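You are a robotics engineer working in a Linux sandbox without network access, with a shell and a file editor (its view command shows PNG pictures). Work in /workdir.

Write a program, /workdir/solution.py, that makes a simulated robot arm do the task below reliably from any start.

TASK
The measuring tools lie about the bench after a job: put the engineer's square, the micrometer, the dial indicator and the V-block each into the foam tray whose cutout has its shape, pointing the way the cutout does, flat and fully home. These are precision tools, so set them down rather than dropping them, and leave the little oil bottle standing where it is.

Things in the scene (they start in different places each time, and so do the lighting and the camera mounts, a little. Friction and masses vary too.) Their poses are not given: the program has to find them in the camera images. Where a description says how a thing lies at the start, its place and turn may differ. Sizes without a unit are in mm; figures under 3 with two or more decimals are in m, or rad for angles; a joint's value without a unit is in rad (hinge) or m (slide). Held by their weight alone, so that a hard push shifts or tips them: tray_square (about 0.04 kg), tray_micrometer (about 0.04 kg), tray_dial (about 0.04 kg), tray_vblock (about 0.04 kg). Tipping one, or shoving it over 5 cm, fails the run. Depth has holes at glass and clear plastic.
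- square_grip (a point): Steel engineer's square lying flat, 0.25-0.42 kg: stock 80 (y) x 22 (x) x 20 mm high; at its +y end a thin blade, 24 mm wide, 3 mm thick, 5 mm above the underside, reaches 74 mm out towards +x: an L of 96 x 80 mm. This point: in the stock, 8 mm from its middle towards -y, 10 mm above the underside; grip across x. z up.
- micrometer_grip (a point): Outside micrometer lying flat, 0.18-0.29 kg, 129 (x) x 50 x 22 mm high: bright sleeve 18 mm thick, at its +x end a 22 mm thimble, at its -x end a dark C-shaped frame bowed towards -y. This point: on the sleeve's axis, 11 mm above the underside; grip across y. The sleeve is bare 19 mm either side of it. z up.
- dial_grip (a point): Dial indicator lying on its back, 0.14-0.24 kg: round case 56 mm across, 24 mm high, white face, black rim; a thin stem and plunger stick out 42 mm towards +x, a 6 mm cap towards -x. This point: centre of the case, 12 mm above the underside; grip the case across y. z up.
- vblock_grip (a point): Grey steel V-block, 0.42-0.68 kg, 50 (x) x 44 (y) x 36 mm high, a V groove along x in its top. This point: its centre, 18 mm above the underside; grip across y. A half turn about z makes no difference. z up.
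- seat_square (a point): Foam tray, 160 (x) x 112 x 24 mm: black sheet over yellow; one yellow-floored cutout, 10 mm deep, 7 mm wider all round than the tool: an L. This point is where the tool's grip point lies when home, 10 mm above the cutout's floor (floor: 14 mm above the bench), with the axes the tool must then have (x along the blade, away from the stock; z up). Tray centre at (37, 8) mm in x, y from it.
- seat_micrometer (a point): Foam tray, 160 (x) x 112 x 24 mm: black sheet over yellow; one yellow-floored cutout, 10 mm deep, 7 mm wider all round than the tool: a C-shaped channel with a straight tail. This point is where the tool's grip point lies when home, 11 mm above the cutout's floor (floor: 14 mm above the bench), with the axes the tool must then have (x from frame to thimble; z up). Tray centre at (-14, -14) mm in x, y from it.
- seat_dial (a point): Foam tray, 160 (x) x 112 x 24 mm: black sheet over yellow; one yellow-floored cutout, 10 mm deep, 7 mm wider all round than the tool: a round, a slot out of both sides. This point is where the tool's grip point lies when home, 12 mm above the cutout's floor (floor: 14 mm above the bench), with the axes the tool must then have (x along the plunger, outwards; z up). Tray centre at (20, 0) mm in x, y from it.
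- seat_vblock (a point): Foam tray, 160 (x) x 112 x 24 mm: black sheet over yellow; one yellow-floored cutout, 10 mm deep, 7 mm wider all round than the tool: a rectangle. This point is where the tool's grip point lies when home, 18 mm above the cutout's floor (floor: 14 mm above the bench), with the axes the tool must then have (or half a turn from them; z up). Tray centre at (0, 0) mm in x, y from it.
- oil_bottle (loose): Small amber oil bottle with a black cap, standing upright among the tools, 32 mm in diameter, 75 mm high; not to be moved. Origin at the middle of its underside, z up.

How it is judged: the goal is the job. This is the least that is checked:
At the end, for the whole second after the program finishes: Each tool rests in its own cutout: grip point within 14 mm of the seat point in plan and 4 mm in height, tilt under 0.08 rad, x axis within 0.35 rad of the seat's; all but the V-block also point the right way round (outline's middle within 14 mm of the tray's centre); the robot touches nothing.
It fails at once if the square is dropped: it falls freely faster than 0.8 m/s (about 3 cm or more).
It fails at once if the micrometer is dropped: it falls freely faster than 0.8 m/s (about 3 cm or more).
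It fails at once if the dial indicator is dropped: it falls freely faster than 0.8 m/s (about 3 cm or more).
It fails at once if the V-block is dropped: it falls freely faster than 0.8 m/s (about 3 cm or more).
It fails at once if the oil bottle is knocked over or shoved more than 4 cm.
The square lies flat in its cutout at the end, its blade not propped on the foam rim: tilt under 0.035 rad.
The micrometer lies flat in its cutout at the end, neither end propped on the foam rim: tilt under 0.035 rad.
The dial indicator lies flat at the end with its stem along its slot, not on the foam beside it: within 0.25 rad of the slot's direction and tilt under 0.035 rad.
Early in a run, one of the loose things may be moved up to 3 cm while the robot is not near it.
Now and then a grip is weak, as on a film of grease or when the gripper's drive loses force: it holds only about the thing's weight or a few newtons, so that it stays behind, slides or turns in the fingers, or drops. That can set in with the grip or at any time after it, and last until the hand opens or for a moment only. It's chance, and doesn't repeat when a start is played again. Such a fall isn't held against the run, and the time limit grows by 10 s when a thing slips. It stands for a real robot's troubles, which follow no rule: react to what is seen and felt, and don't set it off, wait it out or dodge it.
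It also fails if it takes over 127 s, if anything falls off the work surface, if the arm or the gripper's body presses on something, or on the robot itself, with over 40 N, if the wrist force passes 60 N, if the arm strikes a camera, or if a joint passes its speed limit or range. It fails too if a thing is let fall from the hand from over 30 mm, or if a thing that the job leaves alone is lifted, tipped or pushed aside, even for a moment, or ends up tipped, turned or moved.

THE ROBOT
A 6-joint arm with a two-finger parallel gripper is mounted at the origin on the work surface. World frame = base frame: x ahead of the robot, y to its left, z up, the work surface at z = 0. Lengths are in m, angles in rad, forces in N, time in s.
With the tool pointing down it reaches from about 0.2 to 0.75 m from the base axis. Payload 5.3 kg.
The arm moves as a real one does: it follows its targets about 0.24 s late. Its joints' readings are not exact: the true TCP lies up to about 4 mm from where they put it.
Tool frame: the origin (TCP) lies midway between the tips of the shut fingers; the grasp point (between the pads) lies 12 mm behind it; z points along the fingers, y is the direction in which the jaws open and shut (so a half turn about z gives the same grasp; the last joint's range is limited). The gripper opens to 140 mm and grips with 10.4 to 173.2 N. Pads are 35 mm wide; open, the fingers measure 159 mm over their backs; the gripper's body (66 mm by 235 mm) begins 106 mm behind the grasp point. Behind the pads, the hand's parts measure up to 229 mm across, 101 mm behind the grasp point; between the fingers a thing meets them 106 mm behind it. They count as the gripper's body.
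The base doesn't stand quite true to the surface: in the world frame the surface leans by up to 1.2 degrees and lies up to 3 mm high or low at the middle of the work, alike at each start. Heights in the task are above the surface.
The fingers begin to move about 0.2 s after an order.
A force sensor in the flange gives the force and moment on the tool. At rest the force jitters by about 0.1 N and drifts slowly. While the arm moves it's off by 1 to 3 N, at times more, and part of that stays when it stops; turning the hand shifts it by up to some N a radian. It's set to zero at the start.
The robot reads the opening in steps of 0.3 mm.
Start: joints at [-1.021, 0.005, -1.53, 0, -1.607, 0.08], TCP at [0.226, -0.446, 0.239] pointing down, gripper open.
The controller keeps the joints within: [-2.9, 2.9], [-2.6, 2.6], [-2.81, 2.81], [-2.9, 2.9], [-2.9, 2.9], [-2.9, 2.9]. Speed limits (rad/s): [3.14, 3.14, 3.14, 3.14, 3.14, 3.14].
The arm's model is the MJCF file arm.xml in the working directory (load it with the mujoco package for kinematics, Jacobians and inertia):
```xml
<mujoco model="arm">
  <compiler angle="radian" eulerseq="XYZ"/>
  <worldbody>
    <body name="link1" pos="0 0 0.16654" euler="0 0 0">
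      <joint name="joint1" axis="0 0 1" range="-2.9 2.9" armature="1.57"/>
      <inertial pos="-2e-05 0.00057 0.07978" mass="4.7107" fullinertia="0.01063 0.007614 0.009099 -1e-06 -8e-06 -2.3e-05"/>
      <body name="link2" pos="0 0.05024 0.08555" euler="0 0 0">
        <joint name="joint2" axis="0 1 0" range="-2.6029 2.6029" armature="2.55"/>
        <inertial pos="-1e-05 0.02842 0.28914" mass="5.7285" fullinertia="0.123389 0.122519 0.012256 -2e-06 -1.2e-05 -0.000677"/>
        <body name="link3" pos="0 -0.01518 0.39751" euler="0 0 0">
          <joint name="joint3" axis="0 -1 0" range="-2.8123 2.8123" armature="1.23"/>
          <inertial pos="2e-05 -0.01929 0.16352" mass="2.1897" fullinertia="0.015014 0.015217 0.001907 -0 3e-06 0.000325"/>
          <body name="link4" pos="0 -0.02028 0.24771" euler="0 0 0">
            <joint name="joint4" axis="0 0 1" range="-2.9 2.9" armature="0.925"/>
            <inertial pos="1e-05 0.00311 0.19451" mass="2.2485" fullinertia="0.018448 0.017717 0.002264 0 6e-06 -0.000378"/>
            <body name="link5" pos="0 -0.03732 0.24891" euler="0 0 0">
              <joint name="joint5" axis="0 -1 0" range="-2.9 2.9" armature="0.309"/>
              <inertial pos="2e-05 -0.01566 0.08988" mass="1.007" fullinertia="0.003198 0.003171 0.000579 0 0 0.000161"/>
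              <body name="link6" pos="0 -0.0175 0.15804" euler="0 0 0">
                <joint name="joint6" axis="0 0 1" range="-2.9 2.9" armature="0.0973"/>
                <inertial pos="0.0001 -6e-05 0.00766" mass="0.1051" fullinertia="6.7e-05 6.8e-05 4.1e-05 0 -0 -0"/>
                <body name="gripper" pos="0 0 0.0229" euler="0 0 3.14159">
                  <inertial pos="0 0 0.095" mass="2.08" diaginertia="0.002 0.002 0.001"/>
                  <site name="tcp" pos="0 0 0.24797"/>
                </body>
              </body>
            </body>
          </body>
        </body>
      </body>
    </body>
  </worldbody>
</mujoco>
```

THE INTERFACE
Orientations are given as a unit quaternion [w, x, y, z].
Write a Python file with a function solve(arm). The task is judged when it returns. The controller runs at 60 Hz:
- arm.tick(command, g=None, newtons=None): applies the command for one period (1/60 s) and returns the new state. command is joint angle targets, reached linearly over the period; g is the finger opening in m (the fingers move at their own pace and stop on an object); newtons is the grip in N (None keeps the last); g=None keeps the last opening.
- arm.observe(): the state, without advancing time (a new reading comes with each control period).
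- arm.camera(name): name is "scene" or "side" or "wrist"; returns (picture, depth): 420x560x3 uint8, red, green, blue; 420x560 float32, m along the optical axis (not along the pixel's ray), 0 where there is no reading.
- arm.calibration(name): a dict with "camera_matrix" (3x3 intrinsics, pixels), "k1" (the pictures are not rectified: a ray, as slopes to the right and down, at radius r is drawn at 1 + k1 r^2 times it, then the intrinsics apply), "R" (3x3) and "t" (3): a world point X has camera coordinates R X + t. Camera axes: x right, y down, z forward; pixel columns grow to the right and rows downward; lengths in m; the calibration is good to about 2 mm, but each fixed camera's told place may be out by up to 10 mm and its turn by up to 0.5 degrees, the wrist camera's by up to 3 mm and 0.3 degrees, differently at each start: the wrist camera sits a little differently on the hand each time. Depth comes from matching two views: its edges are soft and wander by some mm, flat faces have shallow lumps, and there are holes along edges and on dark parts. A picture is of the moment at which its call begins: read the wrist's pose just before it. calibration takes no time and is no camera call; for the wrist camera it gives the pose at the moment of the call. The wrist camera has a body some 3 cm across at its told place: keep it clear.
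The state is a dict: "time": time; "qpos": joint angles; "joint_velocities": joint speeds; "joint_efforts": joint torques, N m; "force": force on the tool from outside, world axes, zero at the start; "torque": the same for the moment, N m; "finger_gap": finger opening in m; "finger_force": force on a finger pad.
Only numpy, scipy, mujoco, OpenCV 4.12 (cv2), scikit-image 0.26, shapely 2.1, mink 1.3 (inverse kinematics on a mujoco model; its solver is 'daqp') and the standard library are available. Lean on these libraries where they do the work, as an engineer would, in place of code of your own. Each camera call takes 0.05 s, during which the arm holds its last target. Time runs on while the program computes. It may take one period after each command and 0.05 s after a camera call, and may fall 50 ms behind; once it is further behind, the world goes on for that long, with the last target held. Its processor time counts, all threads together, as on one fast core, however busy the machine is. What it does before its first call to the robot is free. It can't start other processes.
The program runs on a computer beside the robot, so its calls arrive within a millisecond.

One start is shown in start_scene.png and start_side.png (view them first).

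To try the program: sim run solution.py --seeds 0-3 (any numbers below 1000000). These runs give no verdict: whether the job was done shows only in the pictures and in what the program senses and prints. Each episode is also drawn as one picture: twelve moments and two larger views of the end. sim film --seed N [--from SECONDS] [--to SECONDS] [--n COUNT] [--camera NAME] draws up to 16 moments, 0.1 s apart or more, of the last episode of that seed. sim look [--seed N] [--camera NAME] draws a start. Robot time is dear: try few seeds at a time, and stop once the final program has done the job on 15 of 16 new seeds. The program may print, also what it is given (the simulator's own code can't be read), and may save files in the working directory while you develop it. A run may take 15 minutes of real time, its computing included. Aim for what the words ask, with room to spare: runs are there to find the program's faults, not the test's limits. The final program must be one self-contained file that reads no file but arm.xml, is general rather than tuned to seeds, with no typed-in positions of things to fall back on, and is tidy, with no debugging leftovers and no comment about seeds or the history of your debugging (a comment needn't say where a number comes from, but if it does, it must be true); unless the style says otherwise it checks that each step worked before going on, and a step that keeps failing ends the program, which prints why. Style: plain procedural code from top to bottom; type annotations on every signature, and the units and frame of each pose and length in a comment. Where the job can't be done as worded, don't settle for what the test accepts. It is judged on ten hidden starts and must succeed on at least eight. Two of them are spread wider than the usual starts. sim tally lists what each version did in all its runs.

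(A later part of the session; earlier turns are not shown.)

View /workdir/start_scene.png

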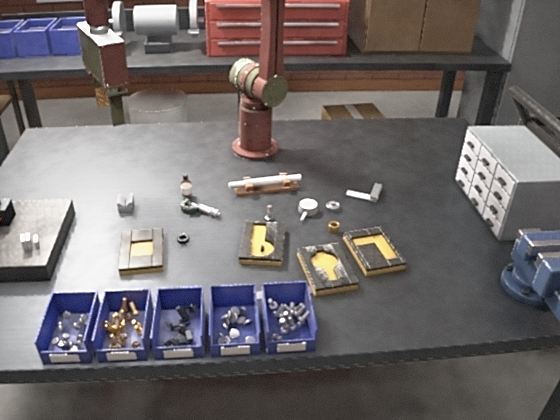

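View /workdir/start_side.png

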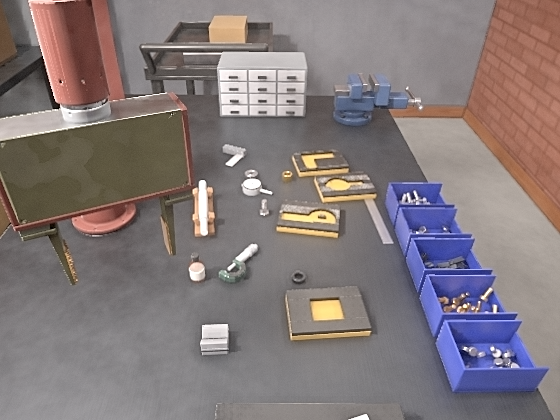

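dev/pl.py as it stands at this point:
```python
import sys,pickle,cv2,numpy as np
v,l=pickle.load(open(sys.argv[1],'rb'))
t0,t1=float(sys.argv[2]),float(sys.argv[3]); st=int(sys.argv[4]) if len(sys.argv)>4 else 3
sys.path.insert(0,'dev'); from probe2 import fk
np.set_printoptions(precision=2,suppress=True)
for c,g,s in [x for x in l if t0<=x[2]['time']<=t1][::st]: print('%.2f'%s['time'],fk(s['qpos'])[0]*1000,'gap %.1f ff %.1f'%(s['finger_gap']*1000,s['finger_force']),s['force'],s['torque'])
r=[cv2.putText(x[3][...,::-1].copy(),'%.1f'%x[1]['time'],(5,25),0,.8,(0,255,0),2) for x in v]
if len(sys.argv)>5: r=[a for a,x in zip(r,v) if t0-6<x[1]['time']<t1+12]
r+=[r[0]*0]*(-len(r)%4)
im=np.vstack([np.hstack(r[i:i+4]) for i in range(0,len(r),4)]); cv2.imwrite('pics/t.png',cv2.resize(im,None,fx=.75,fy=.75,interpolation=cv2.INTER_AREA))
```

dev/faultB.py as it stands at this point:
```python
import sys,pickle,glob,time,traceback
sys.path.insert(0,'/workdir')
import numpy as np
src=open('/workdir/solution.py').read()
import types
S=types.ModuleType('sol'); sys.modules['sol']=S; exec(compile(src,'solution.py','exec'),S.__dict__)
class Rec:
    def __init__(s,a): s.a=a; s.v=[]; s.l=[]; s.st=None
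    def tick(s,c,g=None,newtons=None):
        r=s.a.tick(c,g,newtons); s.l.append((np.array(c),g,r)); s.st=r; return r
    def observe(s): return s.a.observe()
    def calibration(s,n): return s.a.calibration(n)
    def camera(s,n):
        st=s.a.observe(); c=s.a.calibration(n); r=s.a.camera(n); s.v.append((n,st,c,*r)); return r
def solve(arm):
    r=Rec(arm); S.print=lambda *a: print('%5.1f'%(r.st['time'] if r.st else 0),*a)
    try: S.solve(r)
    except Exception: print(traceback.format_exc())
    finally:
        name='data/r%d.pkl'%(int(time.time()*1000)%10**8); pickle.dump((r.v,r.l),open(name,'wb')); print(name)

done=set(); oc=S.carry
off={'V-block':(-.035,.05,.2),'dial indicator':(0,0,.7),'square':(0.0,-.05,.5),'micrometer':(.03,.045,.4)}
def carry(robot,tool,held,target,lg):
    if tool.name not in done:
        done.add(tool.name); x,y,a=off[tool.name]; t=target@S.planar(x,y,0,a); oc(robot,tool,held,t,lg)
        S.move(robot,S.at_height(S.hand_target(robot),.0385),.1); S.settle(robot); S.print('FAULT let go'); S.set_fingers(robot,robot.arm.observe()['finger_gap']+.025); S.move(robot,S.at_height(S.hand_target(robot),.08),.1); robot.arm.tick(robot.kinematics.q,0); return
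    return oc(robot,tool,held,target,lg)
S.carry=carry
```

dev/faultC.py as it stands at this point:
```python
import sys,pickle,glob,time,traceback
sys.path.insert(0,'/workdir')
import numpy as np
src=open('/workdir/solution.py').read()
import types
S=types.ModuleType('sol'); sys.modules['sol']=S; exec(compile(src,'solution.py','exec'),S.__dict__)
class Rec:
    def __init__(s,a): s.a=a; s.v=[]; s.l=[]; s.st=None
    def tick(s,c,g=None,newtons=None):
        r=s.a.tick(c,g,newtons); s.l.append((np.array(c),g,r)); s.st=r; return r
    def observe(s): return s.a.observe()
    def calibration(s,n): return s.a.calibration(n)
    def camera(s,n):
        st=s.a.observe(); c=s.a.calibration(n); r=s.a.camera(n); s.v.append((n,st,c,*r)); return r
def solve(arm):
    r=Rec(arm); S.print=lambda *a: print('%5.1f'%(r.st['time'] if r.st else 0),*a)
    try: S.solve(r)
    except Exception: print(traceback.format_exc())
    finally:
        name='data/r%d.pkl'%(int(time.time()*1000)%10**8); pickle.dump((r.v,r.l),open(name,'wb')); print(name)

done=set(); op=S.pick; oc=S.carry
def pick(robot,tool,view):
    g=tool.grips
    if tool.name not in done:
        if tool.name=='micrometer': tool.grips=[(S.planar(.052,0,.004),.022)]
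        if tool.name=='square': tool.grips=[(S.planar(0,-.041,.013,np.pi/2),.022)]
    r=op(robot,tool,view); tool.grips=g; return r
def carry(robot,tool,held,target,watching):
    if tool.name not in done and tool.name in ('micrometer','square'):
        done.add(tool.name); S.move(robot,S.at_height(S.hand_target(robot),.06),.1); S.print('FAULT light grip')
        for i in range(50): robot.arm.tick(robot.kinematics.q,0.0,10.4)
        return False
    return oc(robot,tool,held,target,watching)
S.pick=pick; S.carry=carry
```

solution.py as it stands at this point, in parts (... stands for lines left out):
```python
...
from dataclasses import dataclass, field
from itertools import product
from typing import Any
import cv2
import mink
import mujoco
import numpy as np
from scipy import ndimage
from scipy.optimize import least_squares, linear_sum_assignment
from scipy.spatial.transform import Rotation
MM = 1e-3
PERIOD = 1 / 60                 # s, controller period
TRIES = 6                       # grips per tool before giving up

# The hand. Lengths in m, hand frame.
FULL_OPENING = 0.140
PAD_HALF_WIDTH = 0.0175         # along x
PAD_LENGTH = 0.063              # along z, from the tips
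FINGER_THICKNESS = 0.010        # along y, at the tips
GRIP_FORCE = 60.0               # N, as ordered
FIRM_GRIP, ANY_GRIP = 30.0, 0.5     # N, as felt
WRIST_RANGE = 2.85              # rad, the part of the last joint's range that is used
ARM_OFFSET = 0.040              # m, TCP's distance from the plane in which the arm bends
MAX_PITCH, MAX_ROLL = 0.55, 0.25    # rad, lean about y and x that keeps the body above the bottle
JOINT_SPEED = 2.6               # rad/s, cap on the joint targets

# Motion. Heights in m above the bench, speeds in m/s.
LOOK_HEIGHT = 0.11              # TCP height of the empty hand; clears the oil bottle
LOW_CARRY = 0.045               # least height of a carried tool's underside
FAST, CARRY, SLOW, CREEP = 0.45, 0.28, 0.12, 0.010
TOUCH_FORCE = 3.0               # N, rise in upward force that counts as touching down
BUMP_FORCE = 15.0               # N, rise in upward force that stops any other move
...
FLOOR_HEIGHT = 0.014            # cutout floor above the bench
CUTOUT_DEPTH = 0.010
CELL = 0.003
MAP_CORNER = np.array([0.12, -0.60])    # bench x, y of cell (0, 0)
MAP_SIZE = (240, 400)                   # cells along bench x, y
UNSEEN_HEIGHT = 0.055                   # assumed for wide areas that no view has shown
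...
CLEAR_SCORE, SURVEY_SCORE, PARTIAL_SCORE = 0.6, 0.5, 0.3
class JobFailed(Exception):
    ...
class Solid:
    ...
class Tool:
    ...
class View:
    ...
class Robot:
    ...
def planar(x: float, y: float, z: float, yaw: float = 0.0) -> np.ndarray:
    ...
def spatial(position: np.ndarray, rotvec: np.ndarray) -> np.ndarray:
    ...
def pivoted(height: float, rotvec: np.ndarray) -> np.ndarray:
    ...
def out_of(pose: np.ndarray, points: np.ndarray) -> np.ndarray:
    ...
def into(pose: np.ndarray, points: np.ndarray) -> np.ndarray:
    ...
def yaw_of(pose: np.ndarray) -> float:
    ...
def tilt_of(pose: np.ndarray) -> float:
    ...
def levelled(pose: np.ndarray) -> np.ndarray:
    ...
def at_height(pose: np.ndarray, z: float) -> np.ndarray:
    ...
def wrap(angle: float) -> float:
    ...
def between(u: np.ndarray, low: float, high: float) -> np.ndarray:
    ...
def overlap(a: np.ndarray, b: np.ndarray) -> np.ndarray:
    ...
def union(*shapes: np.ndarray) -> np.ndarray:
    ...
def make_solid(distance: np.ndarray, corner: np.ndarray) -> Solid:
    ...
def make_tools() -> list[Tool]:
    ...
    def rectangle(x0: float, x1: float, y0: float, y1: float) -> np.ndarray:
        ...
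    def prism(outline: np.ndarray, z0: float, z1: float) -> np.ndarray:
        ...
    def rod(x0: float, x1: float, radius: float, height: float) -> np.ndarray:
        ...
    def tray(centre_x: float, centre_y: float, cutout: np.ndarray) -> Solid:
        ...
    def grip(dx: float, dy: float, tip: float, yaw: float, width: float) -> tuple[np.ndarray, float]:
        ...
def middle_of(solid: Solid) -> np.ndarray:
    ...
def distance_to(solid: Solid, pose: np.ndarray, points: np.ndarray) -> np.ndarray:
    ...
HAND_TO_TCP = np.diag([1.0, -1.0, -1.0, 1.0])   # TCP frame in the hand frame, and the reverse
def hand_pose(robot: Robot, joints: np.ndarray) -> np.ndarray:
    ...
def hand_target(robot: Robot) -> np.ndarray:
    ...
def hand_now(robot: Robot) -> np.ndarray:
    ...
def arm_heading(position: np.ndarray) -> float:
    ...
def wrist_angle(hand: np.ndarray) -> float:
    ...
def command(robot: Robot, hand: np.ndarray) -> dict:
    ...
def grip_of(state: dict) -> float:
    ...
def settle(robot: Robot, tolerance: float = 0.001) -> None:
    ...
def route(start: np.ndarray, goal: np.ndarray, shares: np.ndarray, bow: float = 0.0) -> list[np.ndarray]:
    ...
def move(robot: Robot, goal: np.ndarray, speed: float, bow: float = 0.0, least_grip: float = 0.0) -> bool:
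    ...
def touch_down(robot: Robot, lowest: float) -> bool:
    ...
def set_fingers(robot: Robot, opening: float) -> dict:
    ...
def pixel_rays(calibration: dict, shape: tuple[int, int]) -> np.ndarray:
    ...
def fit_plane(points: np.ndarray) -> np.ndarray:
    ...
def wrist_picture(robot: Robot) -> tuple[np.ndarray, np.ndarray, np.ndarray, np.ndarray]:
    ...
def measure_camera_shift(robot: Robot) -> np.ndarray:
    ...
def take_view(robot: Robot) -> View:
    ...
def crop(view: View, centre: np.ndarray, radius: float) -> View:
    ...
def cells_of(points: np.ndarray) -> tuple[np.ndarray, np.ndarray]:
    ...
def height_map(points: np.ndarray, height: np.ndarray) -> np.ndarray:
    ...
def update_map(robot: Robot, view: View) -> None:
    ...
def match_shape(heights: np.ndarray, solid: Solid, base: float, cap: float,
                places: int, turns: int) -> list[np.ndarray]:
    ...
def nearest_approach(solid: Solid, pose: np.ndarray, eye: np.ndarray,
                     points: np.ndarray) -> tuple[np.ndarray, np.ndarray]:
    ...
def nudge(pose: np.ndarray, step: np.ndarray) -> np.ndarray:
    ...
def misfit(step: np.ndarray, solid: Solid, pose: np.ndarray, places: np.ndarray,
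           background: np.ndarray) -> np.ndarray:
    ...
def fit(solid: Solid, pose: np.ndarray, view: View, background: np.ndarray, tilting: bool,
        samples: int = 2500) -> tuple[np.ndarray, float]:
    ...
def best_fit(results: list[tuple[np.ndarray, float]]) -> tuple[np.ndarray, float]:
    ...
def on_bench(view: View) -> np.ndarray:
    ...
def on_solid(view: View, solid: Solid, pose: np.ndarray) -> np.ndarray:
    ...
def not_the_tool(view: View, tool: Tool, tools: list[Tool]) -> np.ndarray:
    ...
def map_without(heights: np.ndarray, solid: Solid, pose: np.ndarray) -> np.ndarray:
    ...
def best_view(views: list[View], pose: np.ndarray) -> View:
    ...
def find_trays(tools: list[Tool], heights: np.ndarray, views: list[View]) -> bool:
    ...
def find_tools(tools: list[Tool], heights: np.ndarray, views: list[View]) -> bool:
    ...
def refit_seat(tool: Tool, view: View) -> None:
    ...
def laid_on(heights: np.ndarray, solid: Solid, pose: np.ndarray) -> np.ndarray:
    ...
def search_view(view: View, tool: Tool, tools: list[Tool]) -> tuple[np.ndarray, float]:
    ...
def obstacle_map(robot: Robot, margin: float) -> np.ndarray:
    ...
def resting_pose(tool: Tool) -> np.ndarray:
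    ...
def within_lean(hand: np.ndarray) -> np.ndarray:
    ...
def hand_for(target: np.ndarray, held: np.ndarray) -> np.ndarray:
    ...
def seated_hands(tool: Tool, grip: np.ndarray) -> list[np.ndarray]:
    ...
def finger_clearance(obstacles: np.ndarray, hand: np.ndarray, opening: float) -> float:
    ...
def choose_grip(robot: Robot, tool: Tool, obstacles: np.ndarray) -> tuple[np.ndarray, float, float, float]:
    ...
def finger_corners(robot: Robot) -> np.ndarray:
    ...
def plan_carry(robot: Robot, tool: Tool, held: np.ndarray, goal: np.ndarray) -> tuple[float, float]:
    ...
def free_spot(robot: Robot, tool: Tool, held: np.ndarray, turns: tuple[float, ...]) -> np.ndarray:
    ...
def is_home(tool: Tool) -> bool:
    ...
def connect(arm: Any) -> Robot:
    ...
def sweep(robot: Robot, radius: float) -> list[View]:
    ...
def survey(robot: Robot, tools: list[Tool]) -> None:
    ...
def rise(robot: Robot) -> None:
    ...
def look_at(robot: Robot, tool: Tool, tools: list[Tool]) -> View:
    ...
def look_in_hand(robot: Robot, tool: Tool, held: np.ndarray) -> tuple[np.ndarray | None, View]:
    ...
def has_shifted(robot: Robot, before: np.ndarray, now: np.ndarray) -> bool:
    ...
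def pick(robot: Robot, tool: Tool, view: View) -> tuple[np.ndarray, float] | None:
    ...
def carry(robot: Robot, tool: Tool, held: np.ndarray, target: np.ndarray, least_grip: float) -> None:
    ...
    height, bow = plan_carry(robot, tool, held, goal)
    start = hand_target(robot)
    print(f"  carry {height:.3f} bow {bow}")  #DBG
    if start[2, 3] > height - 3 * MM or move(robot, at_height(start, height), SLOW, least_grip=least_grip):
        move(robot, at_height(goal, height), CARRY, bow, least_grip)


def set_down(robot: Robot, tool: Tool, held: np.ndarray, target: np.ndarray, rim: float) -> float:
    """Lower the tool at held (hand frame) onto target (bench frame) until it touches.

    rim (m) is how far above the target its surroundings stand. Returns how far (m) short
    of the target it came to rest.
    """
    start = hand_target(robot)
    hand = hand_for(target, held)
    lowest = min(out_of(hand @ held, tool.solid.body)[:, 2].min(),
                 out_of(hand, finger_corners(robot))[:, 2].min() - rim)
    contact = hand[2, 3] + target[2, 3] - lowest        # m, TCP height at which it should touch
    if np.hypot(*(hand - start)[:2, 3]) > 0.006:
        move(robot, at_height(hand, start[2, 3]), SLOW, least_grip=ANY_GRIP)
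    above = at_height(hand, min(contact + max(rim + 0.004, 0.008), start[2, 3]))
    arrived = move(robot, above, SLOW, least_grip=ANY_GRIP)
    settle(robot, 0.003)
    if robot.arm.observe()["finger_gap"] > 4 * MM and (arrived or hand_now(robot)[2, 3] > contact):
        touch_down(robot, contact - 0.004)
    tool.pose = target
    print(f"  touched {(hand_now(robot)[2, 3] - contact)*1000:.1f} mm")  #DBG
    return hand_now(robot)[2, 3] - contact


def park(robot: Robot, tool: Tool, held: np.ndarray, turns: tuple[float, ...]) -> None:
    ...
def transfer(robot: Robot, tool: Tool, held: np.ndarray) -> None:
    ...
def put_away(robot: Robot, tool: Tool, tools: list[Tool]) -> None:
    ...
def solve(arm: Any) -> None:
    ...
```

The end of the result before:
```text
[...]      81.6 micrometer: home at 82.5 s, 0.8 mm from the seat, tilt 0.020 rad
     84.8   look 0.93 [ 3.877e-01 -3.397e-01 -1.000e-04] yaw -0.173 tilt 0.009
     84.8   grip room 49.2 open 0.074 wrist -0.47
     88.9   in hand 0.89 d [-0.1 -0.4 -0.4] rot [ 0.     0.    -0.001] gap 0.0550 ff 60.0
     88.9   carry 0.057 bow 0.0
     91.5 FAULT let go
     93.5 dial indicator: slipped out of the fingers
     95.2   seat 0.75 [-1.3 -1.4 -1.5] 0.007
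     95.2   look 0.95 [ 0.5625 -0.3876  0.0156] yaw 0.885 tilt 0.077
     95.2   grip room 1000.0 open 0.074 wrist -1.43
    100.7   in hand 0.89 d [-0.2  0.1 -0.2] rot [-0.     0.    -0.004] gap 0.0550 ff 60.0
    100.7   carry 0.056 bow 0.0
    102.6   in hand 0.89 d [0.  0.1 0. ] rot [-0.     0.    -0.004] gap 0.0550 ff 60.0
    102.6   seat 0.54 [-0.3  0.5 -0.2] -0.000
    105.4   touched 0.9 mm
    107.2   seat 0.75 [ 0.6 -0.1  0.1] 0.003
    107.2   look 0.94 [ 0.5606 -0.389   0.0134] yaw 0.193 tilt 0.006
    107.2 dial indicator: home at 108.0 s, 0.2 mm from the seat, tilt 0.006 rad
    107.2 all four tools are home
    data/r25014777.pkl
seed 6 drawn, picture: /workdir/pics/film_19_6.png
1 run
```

```bash
cd /workdir; sed "s/^done=set(); oc/done={'square','micrometer','dial indicator'}; oc/; s/(-.035,.05,.2)/(-.03,.062,.1)/" dev/faultB.py > dev/faultD.py; sed -i 's/def carry(robot,tool,held,target,watching):/def carry(robot,tool,held,target,watching):/; s/planar(.052,0,.004)/planar(.046,0,.004)/; s/-.041,.013/-.038,.012/' dev/faultC.py;  sim run dev/faultD.py --seeds 7 | grep -v "    \["; sim run dev/faultC.py --seeds 5 | grep -v "    \[\|seat 0"
```

```text
seed 7: ran (80.72 s, 11.73 s of it while the program computed)
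  peaks (forces smoothed over 0.04 s; joint_speed as a share of its limit): {'wrist_N': 7.0, 'joint_speed': 0.79}
  printed:
      5.0 tray fit scores: [0.82 0.86 0.84 0.77]
      5.0 tool fit scores: [1.11 0.85 0.63 1.03]
     10.3   look 1.03 [ 3.649e-01  2.882e-01 -3.000e-04] yaw 1.834 tilt 0.012
     10.3   grip room 46.3 open 0.062 wrist -1.08
     14.9   in hand 0.99 d [0.5 0.4 0.1] rot [0.    0.    0.007] gap 0.0439 ff 60.0
     14.9   carry 0.056 bow 0.0
     18.3 FAULT let go
     20.2 V-block: slipped out of the fingers
     22.0   seat 0.85 [  1.2 -24.3  -0.1] 0.155
     22.0   look 1.03 [ 6.389e-01 -1.880e-02 -6.000e-04] yaw 0.056 tilt 0.009
     22.0   grip room 17.5 open 0.068 wrist 1.55
     27.0   in hand 1.03 d [0.7 0.5 0.1] rot [0.    0.    0.005] gap 0.0496 ff 60.0
     27.0   carry 0.057 bow 0.0
     29.2   in hand 1.02 d [-0.   0.1 -0.1] rot [-0. -0. -0.] gap 0.0496 ff 60.0
     29.2   seat 0.52 [ 0.6  0.  -0.1] 0.000
     32.0   touched 0.3 mm
     34.9   seat 0.75 [-0.6 -0.2  0.1] 0.002
     34.9   look 1.05 [ 0.6655 -0.1112  0.0135] yaw 0.032 tilt 0.008
     34.9 V-block: home at 35.5 s, 0.4 mm from the seat, tilt 0.008 rad
     36.9   look 1.09 [ 0.4971 -0.2509 -0.0005] yaw -0.548 tilt 0.012
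     36.9   grip room 28.5 open 0.036 wrist 0.15
     41.0   in hand 0.46 d [ 0.4 -0.   0.2] rot [ 0.    -0.     0.004] gap 0.0165 ff 59.7
     41.0   carry 0.103 bow 0.0
     44.5   in hand 0.45 d [ 0.2 -0.1 -0. ] rot [ 0.    -0.     0.002] gap 0.0165 ff 59.7
     44.5   seat 0.48 [ 0.5 -0.6 -0.2] 0.004
     47.7   touched -0.2 mm
     49.5   seat 0.73 [ 0.3 -0.3  0.1] 0.003
     49.5   look 1.11 [ 0.4225 -0.3703  0.0133] yaw 2.913 tilt 0.014
     49.5 micrometer: home at 50.3 s, 0.6 mm from the seat, tilt 0.014 rad
     52.1   look 0.98 [ 0.4449 -0.0337  0.0005] yaw -2.910 tilt 0.007
     52.1   grip room 38.3 open 0.040 wrist 1.34
     56.3   in hand 0.86 d [ 0.5 -0.1 -0.3] rot [-0.     0.     0.003] gap 0.0216 ff 60.0
     56.3   carry 0.074 bow 0.0
     59.7   in hand 0.85 d [-0.   0.2 -0.1] rot [-0.     0.     0.005] gap 0.0216 ff 60.0
     59.7   seat 0.53 [0.4 0.2 0. ] -0.007
     62.7   touched 0.4 mm
     64.5   seat 0.69 [-0.2  0.1  0. ] -0.001
     64.5   look 0.98 [0.6812 0.1432 0.0141] yaw 0.232 tilt 0.004
     64.5 square: home at 65.4 s, 0.4 mm from the seat, tilt 0.004 rad
     66.8   look 0.95 [5.658e-01 1.524e-01 5.000e-04] yaw 2.607 tilt 0.010
     66.8   grip room 19.7 open 0.074 wrist -2.28
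     70.9   in hand 0.89 d [ 1.1  0.1 -0.1] rot [-0.     0.    -0.005] gap 0.0550 ff 60.0
     70.9   carry 0.056 bow 0.0
     74.0   in hand 0.89 d [-0.1 -0.2  0. ] rot [ 0.   -0.    0.01] gap 0.0550 ff 60.0
     74.0   seat 0.55 [-0.3 -0.1 -0. ] -0.017
     76.8   touched 1.1 mm
     78.5   seat 0.75 [ 0.1  0.4 -0. ] -0.003
     78.5   look 0.94 [0.5134 0.3078 0.0144] yaw 0.214 tilt 0.006
     78.5 dial indicator: home at 79.3 s, 0.2 mm from the seat, tilt 0.006 rad
     78.5 all four tools are home
    data/r25101392.pkl
seed 7 drawn, picture: /workdir/pics/film_20_7.png
1 run
seed 5: ran (63.77 s, 12.47 s of it while the program computed)
  peaks (forces smoothed over 0.04 s; joint_speed as a share of its limit): {'wrist_N': 3.4, 'joint_speed': 0.75}
  printed:
      5.0 tray fit scores: [0.84 0.84 0.85 0.8 ]
      5.0 tool fit scores: [1.09 0.82 1.   0.96]
     10.7   look 1.05 [ 0.4088  0.4577 -0.0025] yaw -0.104 tilt 0.008
     10.7   grip room 17.1 open 0.040 wrist -2.19
     15.6   in hand 0.87 d [-0.   0.  -1.4] rot [-0.     0.    -0.002] gap 0.0207 ff 60.0
     16.5 FAULT light grip
     17.4   in hand 1.02 d [-12.1  -0.7 -16.3] rot [-0.04   0.569  0.006] gap 0.0216 ff 10.4
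     17.4 micrometer: cannot be seated with this grip, setting it down
     17.4   carry 0.107 bow 0.0
     20.5   in hand 0.34 d [-40.6  -1.4  -6.7] rot [-0.046  1.101  0.077] gap 0.0216 ff 10.4
     24.1   touched -2.3 mm
     26.7   look -0.08 [0.433  0.4197 0.006 ] yaw -1.718 tilt 1.695
     26.7 micrometer: not where it was expected, searching
     36.8   look 0.38 [0.4743 0.4462 0.0169] yaw -2.364 tilt 1.461
     36.8 micrometer: not where it was expected, searching
     46.3   look 0.37 [0.4734 0.4457 0.0172] yaw -2.351 tilt 1.465
     46.3 micrometer: not where it was expected, searching
     55.7   look 0.21 [0.4685 0.4424 0.0219] yaw -2.378 tilt 1.694
     55.7 micrometer: not where it was expected, searching
     61.2 stopped: cannot find the micrometer lying the right way up
    data/r25157406.pkl
seed 5 drawn, picture: /workdir/pics/film_21_5.png
1 run
```

```bash
cd /workdir; sim film --seed 5 --from 16 --to 27 --n 12 --camera wrist; python dev/pl.py data/r25157406.pkl 21 21 6 1
```

View /workdir/pics/t.png

```text
picture: /workdir/pics/part_0_5.png
```

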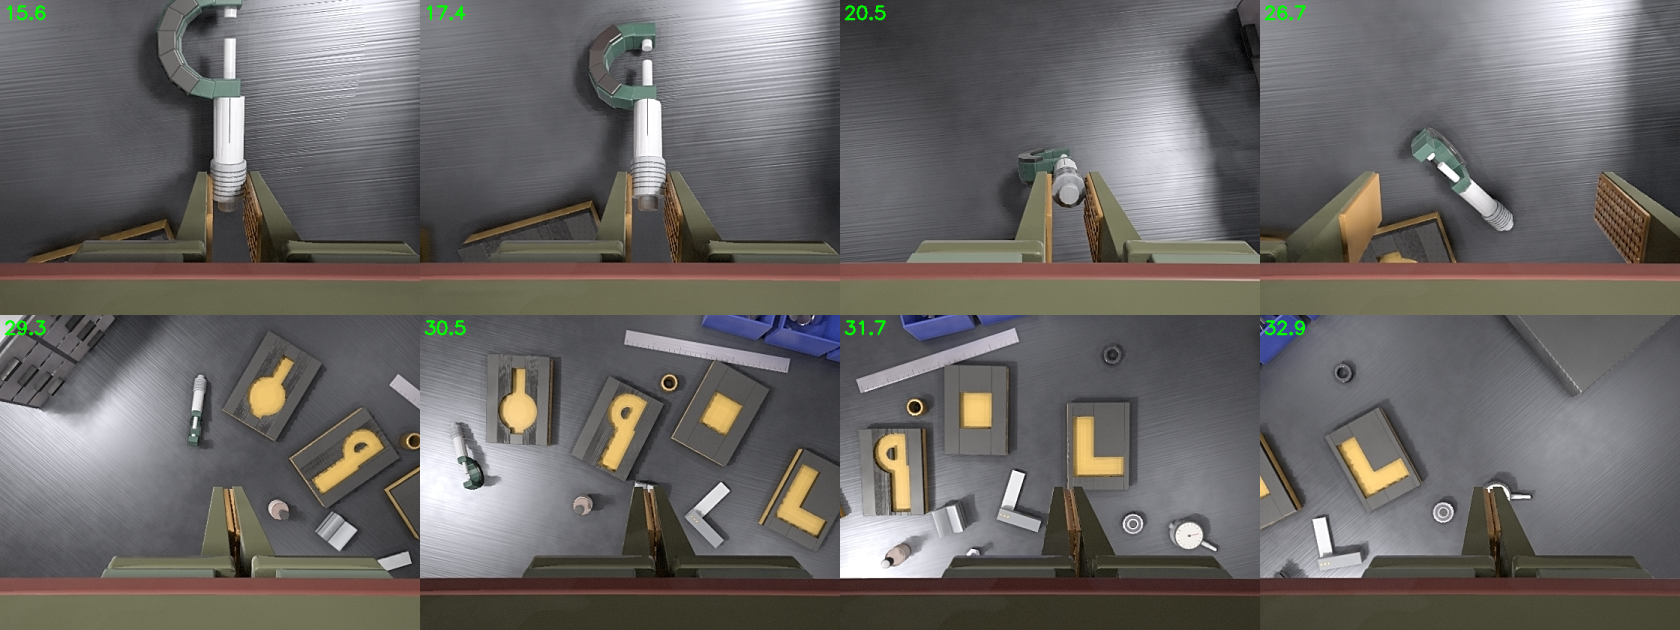

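```bash
cd /workdir; python - <<'E'
exec(open('dev/ed.py').read())
rep("GRIP_FORCE = 60.0               # N, as ordered\n","GRIP_FORCE, LIGHT_GRIP = 60.0, 10.4     # N, as ordered\n")
rep('''def set_down(''','''def lay_flat(robot: Robot, pose: np.ndarray, foot: np.ndarray, floor: float) -> None:
    """Tip a tool at pose about the point foot on which it stands until it lies flat on height floor.

    All in m, bench frame. The grip is eased so that the tool can turn between the pads.
    """
    hand, corners = hand_target(robot), finger_corners(robot)
    swing = Rotation.from_matrix(levelled(pose)[:3, :3] @ pose[:3, :3].T).as_rotvec()
    lever = out_of(hand, np.array([0, 0, 0.006])) - foot
    rest = robot.arm.tick(robot.kinematics.q, 0.0, LIGHT_GRIP)["force"][2]
    for share in np.sin(np.linspace(0, np.pi / 2, 150)) ** 2:
        goal = planar(*Rotation.from_rotvec(share * swing).apply(lever) - lever) @ hand
        if out_of(goal, corners)[:, 2].min() < floor + 0.003 or command(robot, goal)["force"][2] - rest > BUMP_FORCE:
            break
    settle(robot, 0.003)


def set_down(''')
section('''    lowest = min(out_of(hand @ held, tool.solid.body)''',"    if np.hypot(*(hand - start)",'''    foot = tool.solid.body[out_of(hand @ held, tool.solid.body)[:, 2].argmin()]     # m, tool frame
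    steep = tilt_of(hand @ held) > 0.2
    if steep:
        hand = planar(*(out_of(target, foot) - out_of(hand @ held, foot))[:2], 0) @ hand
    lowest = min(out_of(hand @ held, foot)[2], out_of(hand, finger_corners(robot))[:, 2].min() - rim)
    contact = hand[2, 3] + target[2, 3] - lowest        # m, TCP height at which it should touch
''')
section("    tool.pose = target\n","def park(",'''    short = hand_now(robot)[2, 3] - contact
    print(f"  touched {short*1000:.1f} mm steep {steep}")  #DBG
    if steep and grip_of(robot.arm.observe()) > ANY_GRIP:
        pose = hand_target(robot) @ held
        lay_flat(robot, pose, out_of(pose, foot), target[2, 3] + rim)
    tool.pose = target
    return short


''')
save()
E
sed -i "s/(-.03,.062,.1)/(-.035,.05,.2)/" dev/faultD.py; sim run dev/faultC.py --seeds 5 | grep -v "    \[\|seat 0"; sim run dev/faultD.py --seeds 9 | grep -v "    \[\|seat 0" | grep -A40 "FAULT\|^seed 9:" | tail -32
```

```text
seed 5: ran (103.28 s, 14.43 s of it while the program computed)
  peaks (forces smoothed over 0.04 s; joint_speed as a share of its limit): {'wrist_N': 7.12, 'joint_speed': 0.79}
  printed:
      5.0 tray fit scores: [0.84 0.84 0.85 0.8 ]
      5.0 tool fit scores: [1.09 0.82 1.   0.96]
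     10.6   look 1.06 [ 0.4087  0.4575 -0.0025] yaw -0.102 tilt 0.012
     10.6   grip room 17.2 open 0.040 wrist -2.19
     15.5   in hand 0.88 d [-0.1  0.1 -1.4] rot [-0.     0.    -0.005] gap 0.0207 ff 60.0
     16.4 FAULT light grip
     17.2   in hand 1.01 d [-12.2  -0.8 -16.6] rot [-0.033  0.567  0.014] gap 0.0216 ff 10.4
     17.2 micrometer: cannot be seated with this grip, setting it down
     17.2   carry 0.107 bow 0.0
     20.4   in hand 0.37 d [-40.9  -0.7  -6.8] rot [-0.035  1.097  0.036] gap 0.0216 ff 10.4
     23.8   touched -2.0 mm steep True
     28.8   look 1.04 [ 0.4127  0.4695 -0.0026] yaw -0.017 tilt 0.007
     28.8   grip room 60.3 open 0.036 wrist -2.21
     33.6   in hand 0.79 d [ 0.5  0.2 -0.6] rot [ 0.    -0.    -0.001] gap 0.0165 ff 59.7
     33.6   carry 0.055 bow 0.0
     36.9   in hand 0.79 d [-0.2 -0.  -0.1] rot [ 0.    -0.    -0.001] gap 0.0165 ff 59.7
     39.8   touched -0.5 mm steep False
     41.6   look 1.06 [0.5465 0.1683 0.0116] yaw 2.923 tilt 0.013
     41.6 micrometer: home at 42.5 s, 0.6 mm from the seat, tilt 0.013 rad
     43.6   look 1.03 [ 0.4541  0.0983 -0.0019] yaw -3.092 tilt 0.001
     43.6   grip room 5.2 open 0.062 wrist 0.25
     47.8   in hand 0.98 d [-0.2  0.1 -0.5] rot [-0.    -0.    -0.001] gap 0.0439 ff 60.0
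     47.8   carry 0.057 bow 0.0
     50.1   in hand 0.98 d [0.  0.1 0. ] rot [-0.    -0.    -0.002] gap 0.0439 ff 60.0
     52.9   touched -0.0 mm steep False
     54.7   look 1.04 [0.6395 0.0025 0.0115] yaw 2.890 tilt 0.005
     54.7 V-block: home at 55.4 s, 0.7 mm from the seat, tilt 0.005 rad
     57.1   look 0.98 [ 0.4204 -0.0343 -0.0011] yaw -0.540 tilt 0.003
     57.1   grip room 51.8 open 0.040 wrist -1.10
     61.5   in hand 0.89 d [-1.5 -0.3 -1.7] rot [0.003 0.045 0.001] gap 0.0207 ff 60.0
     62.3 FAULT light grip
     63.2   in hand 0.53 d [-18.9   0.6 -13.9] rot [ 0.024  0.738 -0.012] gap 0.0216 ff 10.4
     63.2 square: cannot be seated with this grip, setting it down
     63.2   carry 0.103 bow 0.0
     66.2   in hand 0.49 d [-17.9   0.7  -1.5] rot [-0.068  0.528  0.033] gap 0.0216 ff 10.4
     69.7   touched -2.6 mm steep True
     74.6   look 0.98 [ 0.4125 -0.0465 -0.0011] yaw -0.480 tilt 0.003
     74.6   grip room 62.3 open 0.040 wrist -1.10
     79.4   in hand 0.86 d [ 0.2  0.4 -0.5] rot [-0.    -0.    -0.009] gap 0.0216 ff 60.0
     79.4   carry 0.060 bow 0.0
     81.6   in hand 0.85 d [-0.  -0.2 -0. ] rot [0.    0.    0.006] gap 0.0216 ff 60.0
     84.5   touched 0.4 mm steep False
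     86.4   look 0.97 [ 0.4873 -0.2023  0.0125] yaw -0.222 tilt 0.002
     86.4 square: home at 87.2 s, 0.2 mm from the seat, tilt 0.002 rad
     88.6   look 0.93 [ 0.3265 -0.3314 -0.0008] yaw -2.299 tilt 0.006
     88.6   grip room 63.1 open 0.074 wrist -1.55
     92.7   in hand 0.85 d [-0.1 -0.1 -0.5] rot [-0.    -0.     0.008] gap 0.0550 ff 60.0
     92.7   carry 0.063 bow -0.05
     96.6   in hand 0.85 d [ 0.1  0.2 -0. ] rot [-0.    -0.     0.004] gap 0.0550 ff 60.0
     99.4   touched 0.7 mm steep False
    101.2   look 0.93 [0.5497 0.3638 0.0123] yaw 0.188 tilt 0.001
    101.2 dial indicator: home at 101.9 s, 0.4 mm from the seat, tilt 0.001 rad
    101.2 all four tools are home
    data/r25274673.pkl
seed 5 drawn, picture: /workdir/pics/film_22_5.png
1 run
     15.3   carry 0.072 bow 0.0
     19.2   in hand 0.89 d [-0.1  0.  -0.1] rot [-0.     0.     0.007] gap 0.0550 ff 60.0
     22.2   touched 0.8 mm steep False
     23.9   look 0.94 [ 0.6299 -0.3504  0.0125] yaw 0.021 tilt 0.004
     23.9 dial indicator: home at 24.7 s, 0.2 mm from the seat, tilt 0.004 rad
     26.9   look 0.97 [ 0.4471 -0.328  -0.0009] yaw 2.322 tilt 0.002
     26.9   grip room 38.9 open 0.040 wrist 1.82
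     31.1   in hand 0.86 d [-0.2  0.  -0.2] rot [-0. -0. -0.] gap 0.0216 ff 60.0
     31.1   carry 0.104 bow 0.0
     35.4   in hand 0.84 d [-0.1  0.2 -0.1] rot [0.    0.    0.004] gap 0.0216 ff 60.0
     38.6   touched 0.4 mm steep False
     40.5   look 0.97 [0.4235 0.3801 0.0129] yaw 0.113 tilt 0.006
     40.5 square: home at 41.3 s, 1.2 mm from the seat, tilt 0.006 rad
     42.8   look 1.03 [ 0.4861  0.1027 -0.0016] yaw -2.743 tilt 0.012
     42.8   grip room 19.5 open 0.036 wrist -0.11
     47.0   in hand 0.79 d [-0.6 -0.2 -0.3] rot [-0.     0.    -0.002] gap 0.0162 ff 59.4
     47.0   carry 0.055 bow 0.0
     48.9   in hand 0.79 d [ 0.2  0.1 -0.1] rot [ 0.    -0.     0.001] gap 0.0162 ff 59.4
     51.8   touched -0.3 mm steep False
     53.7   look 1.04 [0.541  0.2115 0.0119] yaw -2.898 tilt 0.013
     53.7 micrometer: home at 54.5 s, 0.3 mm from the seat, tilt 0.013 rad
     55.9   look 1.04 [ 0.4795 -0.0545 -0.0015] yaw 3.121 tilt 0.007
     55.9   grip room 23.6 open 0.062 wrist -0.01
     60.0   in hand 0.99 d [-0.6  0.3 -0.2] rot [-0.    -0.    -0.004] gap 0.0439 ff 60.0
     60.0   carry 0.057 bow 0.0
     62.8 FAULT let go
     64.7 V-block: slipped out of the fingers
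     66.5   look 0.96 [ 0.7025 -0.1648  0.0197] yaw 0.276 tilt 1.568
     66.5   grip room 6.5 open 0.068 wrist 1.10
    data/r25337095.pkl
seed 9 drawn, picture: /workdir/pics/film_23_9.png
1 run
```

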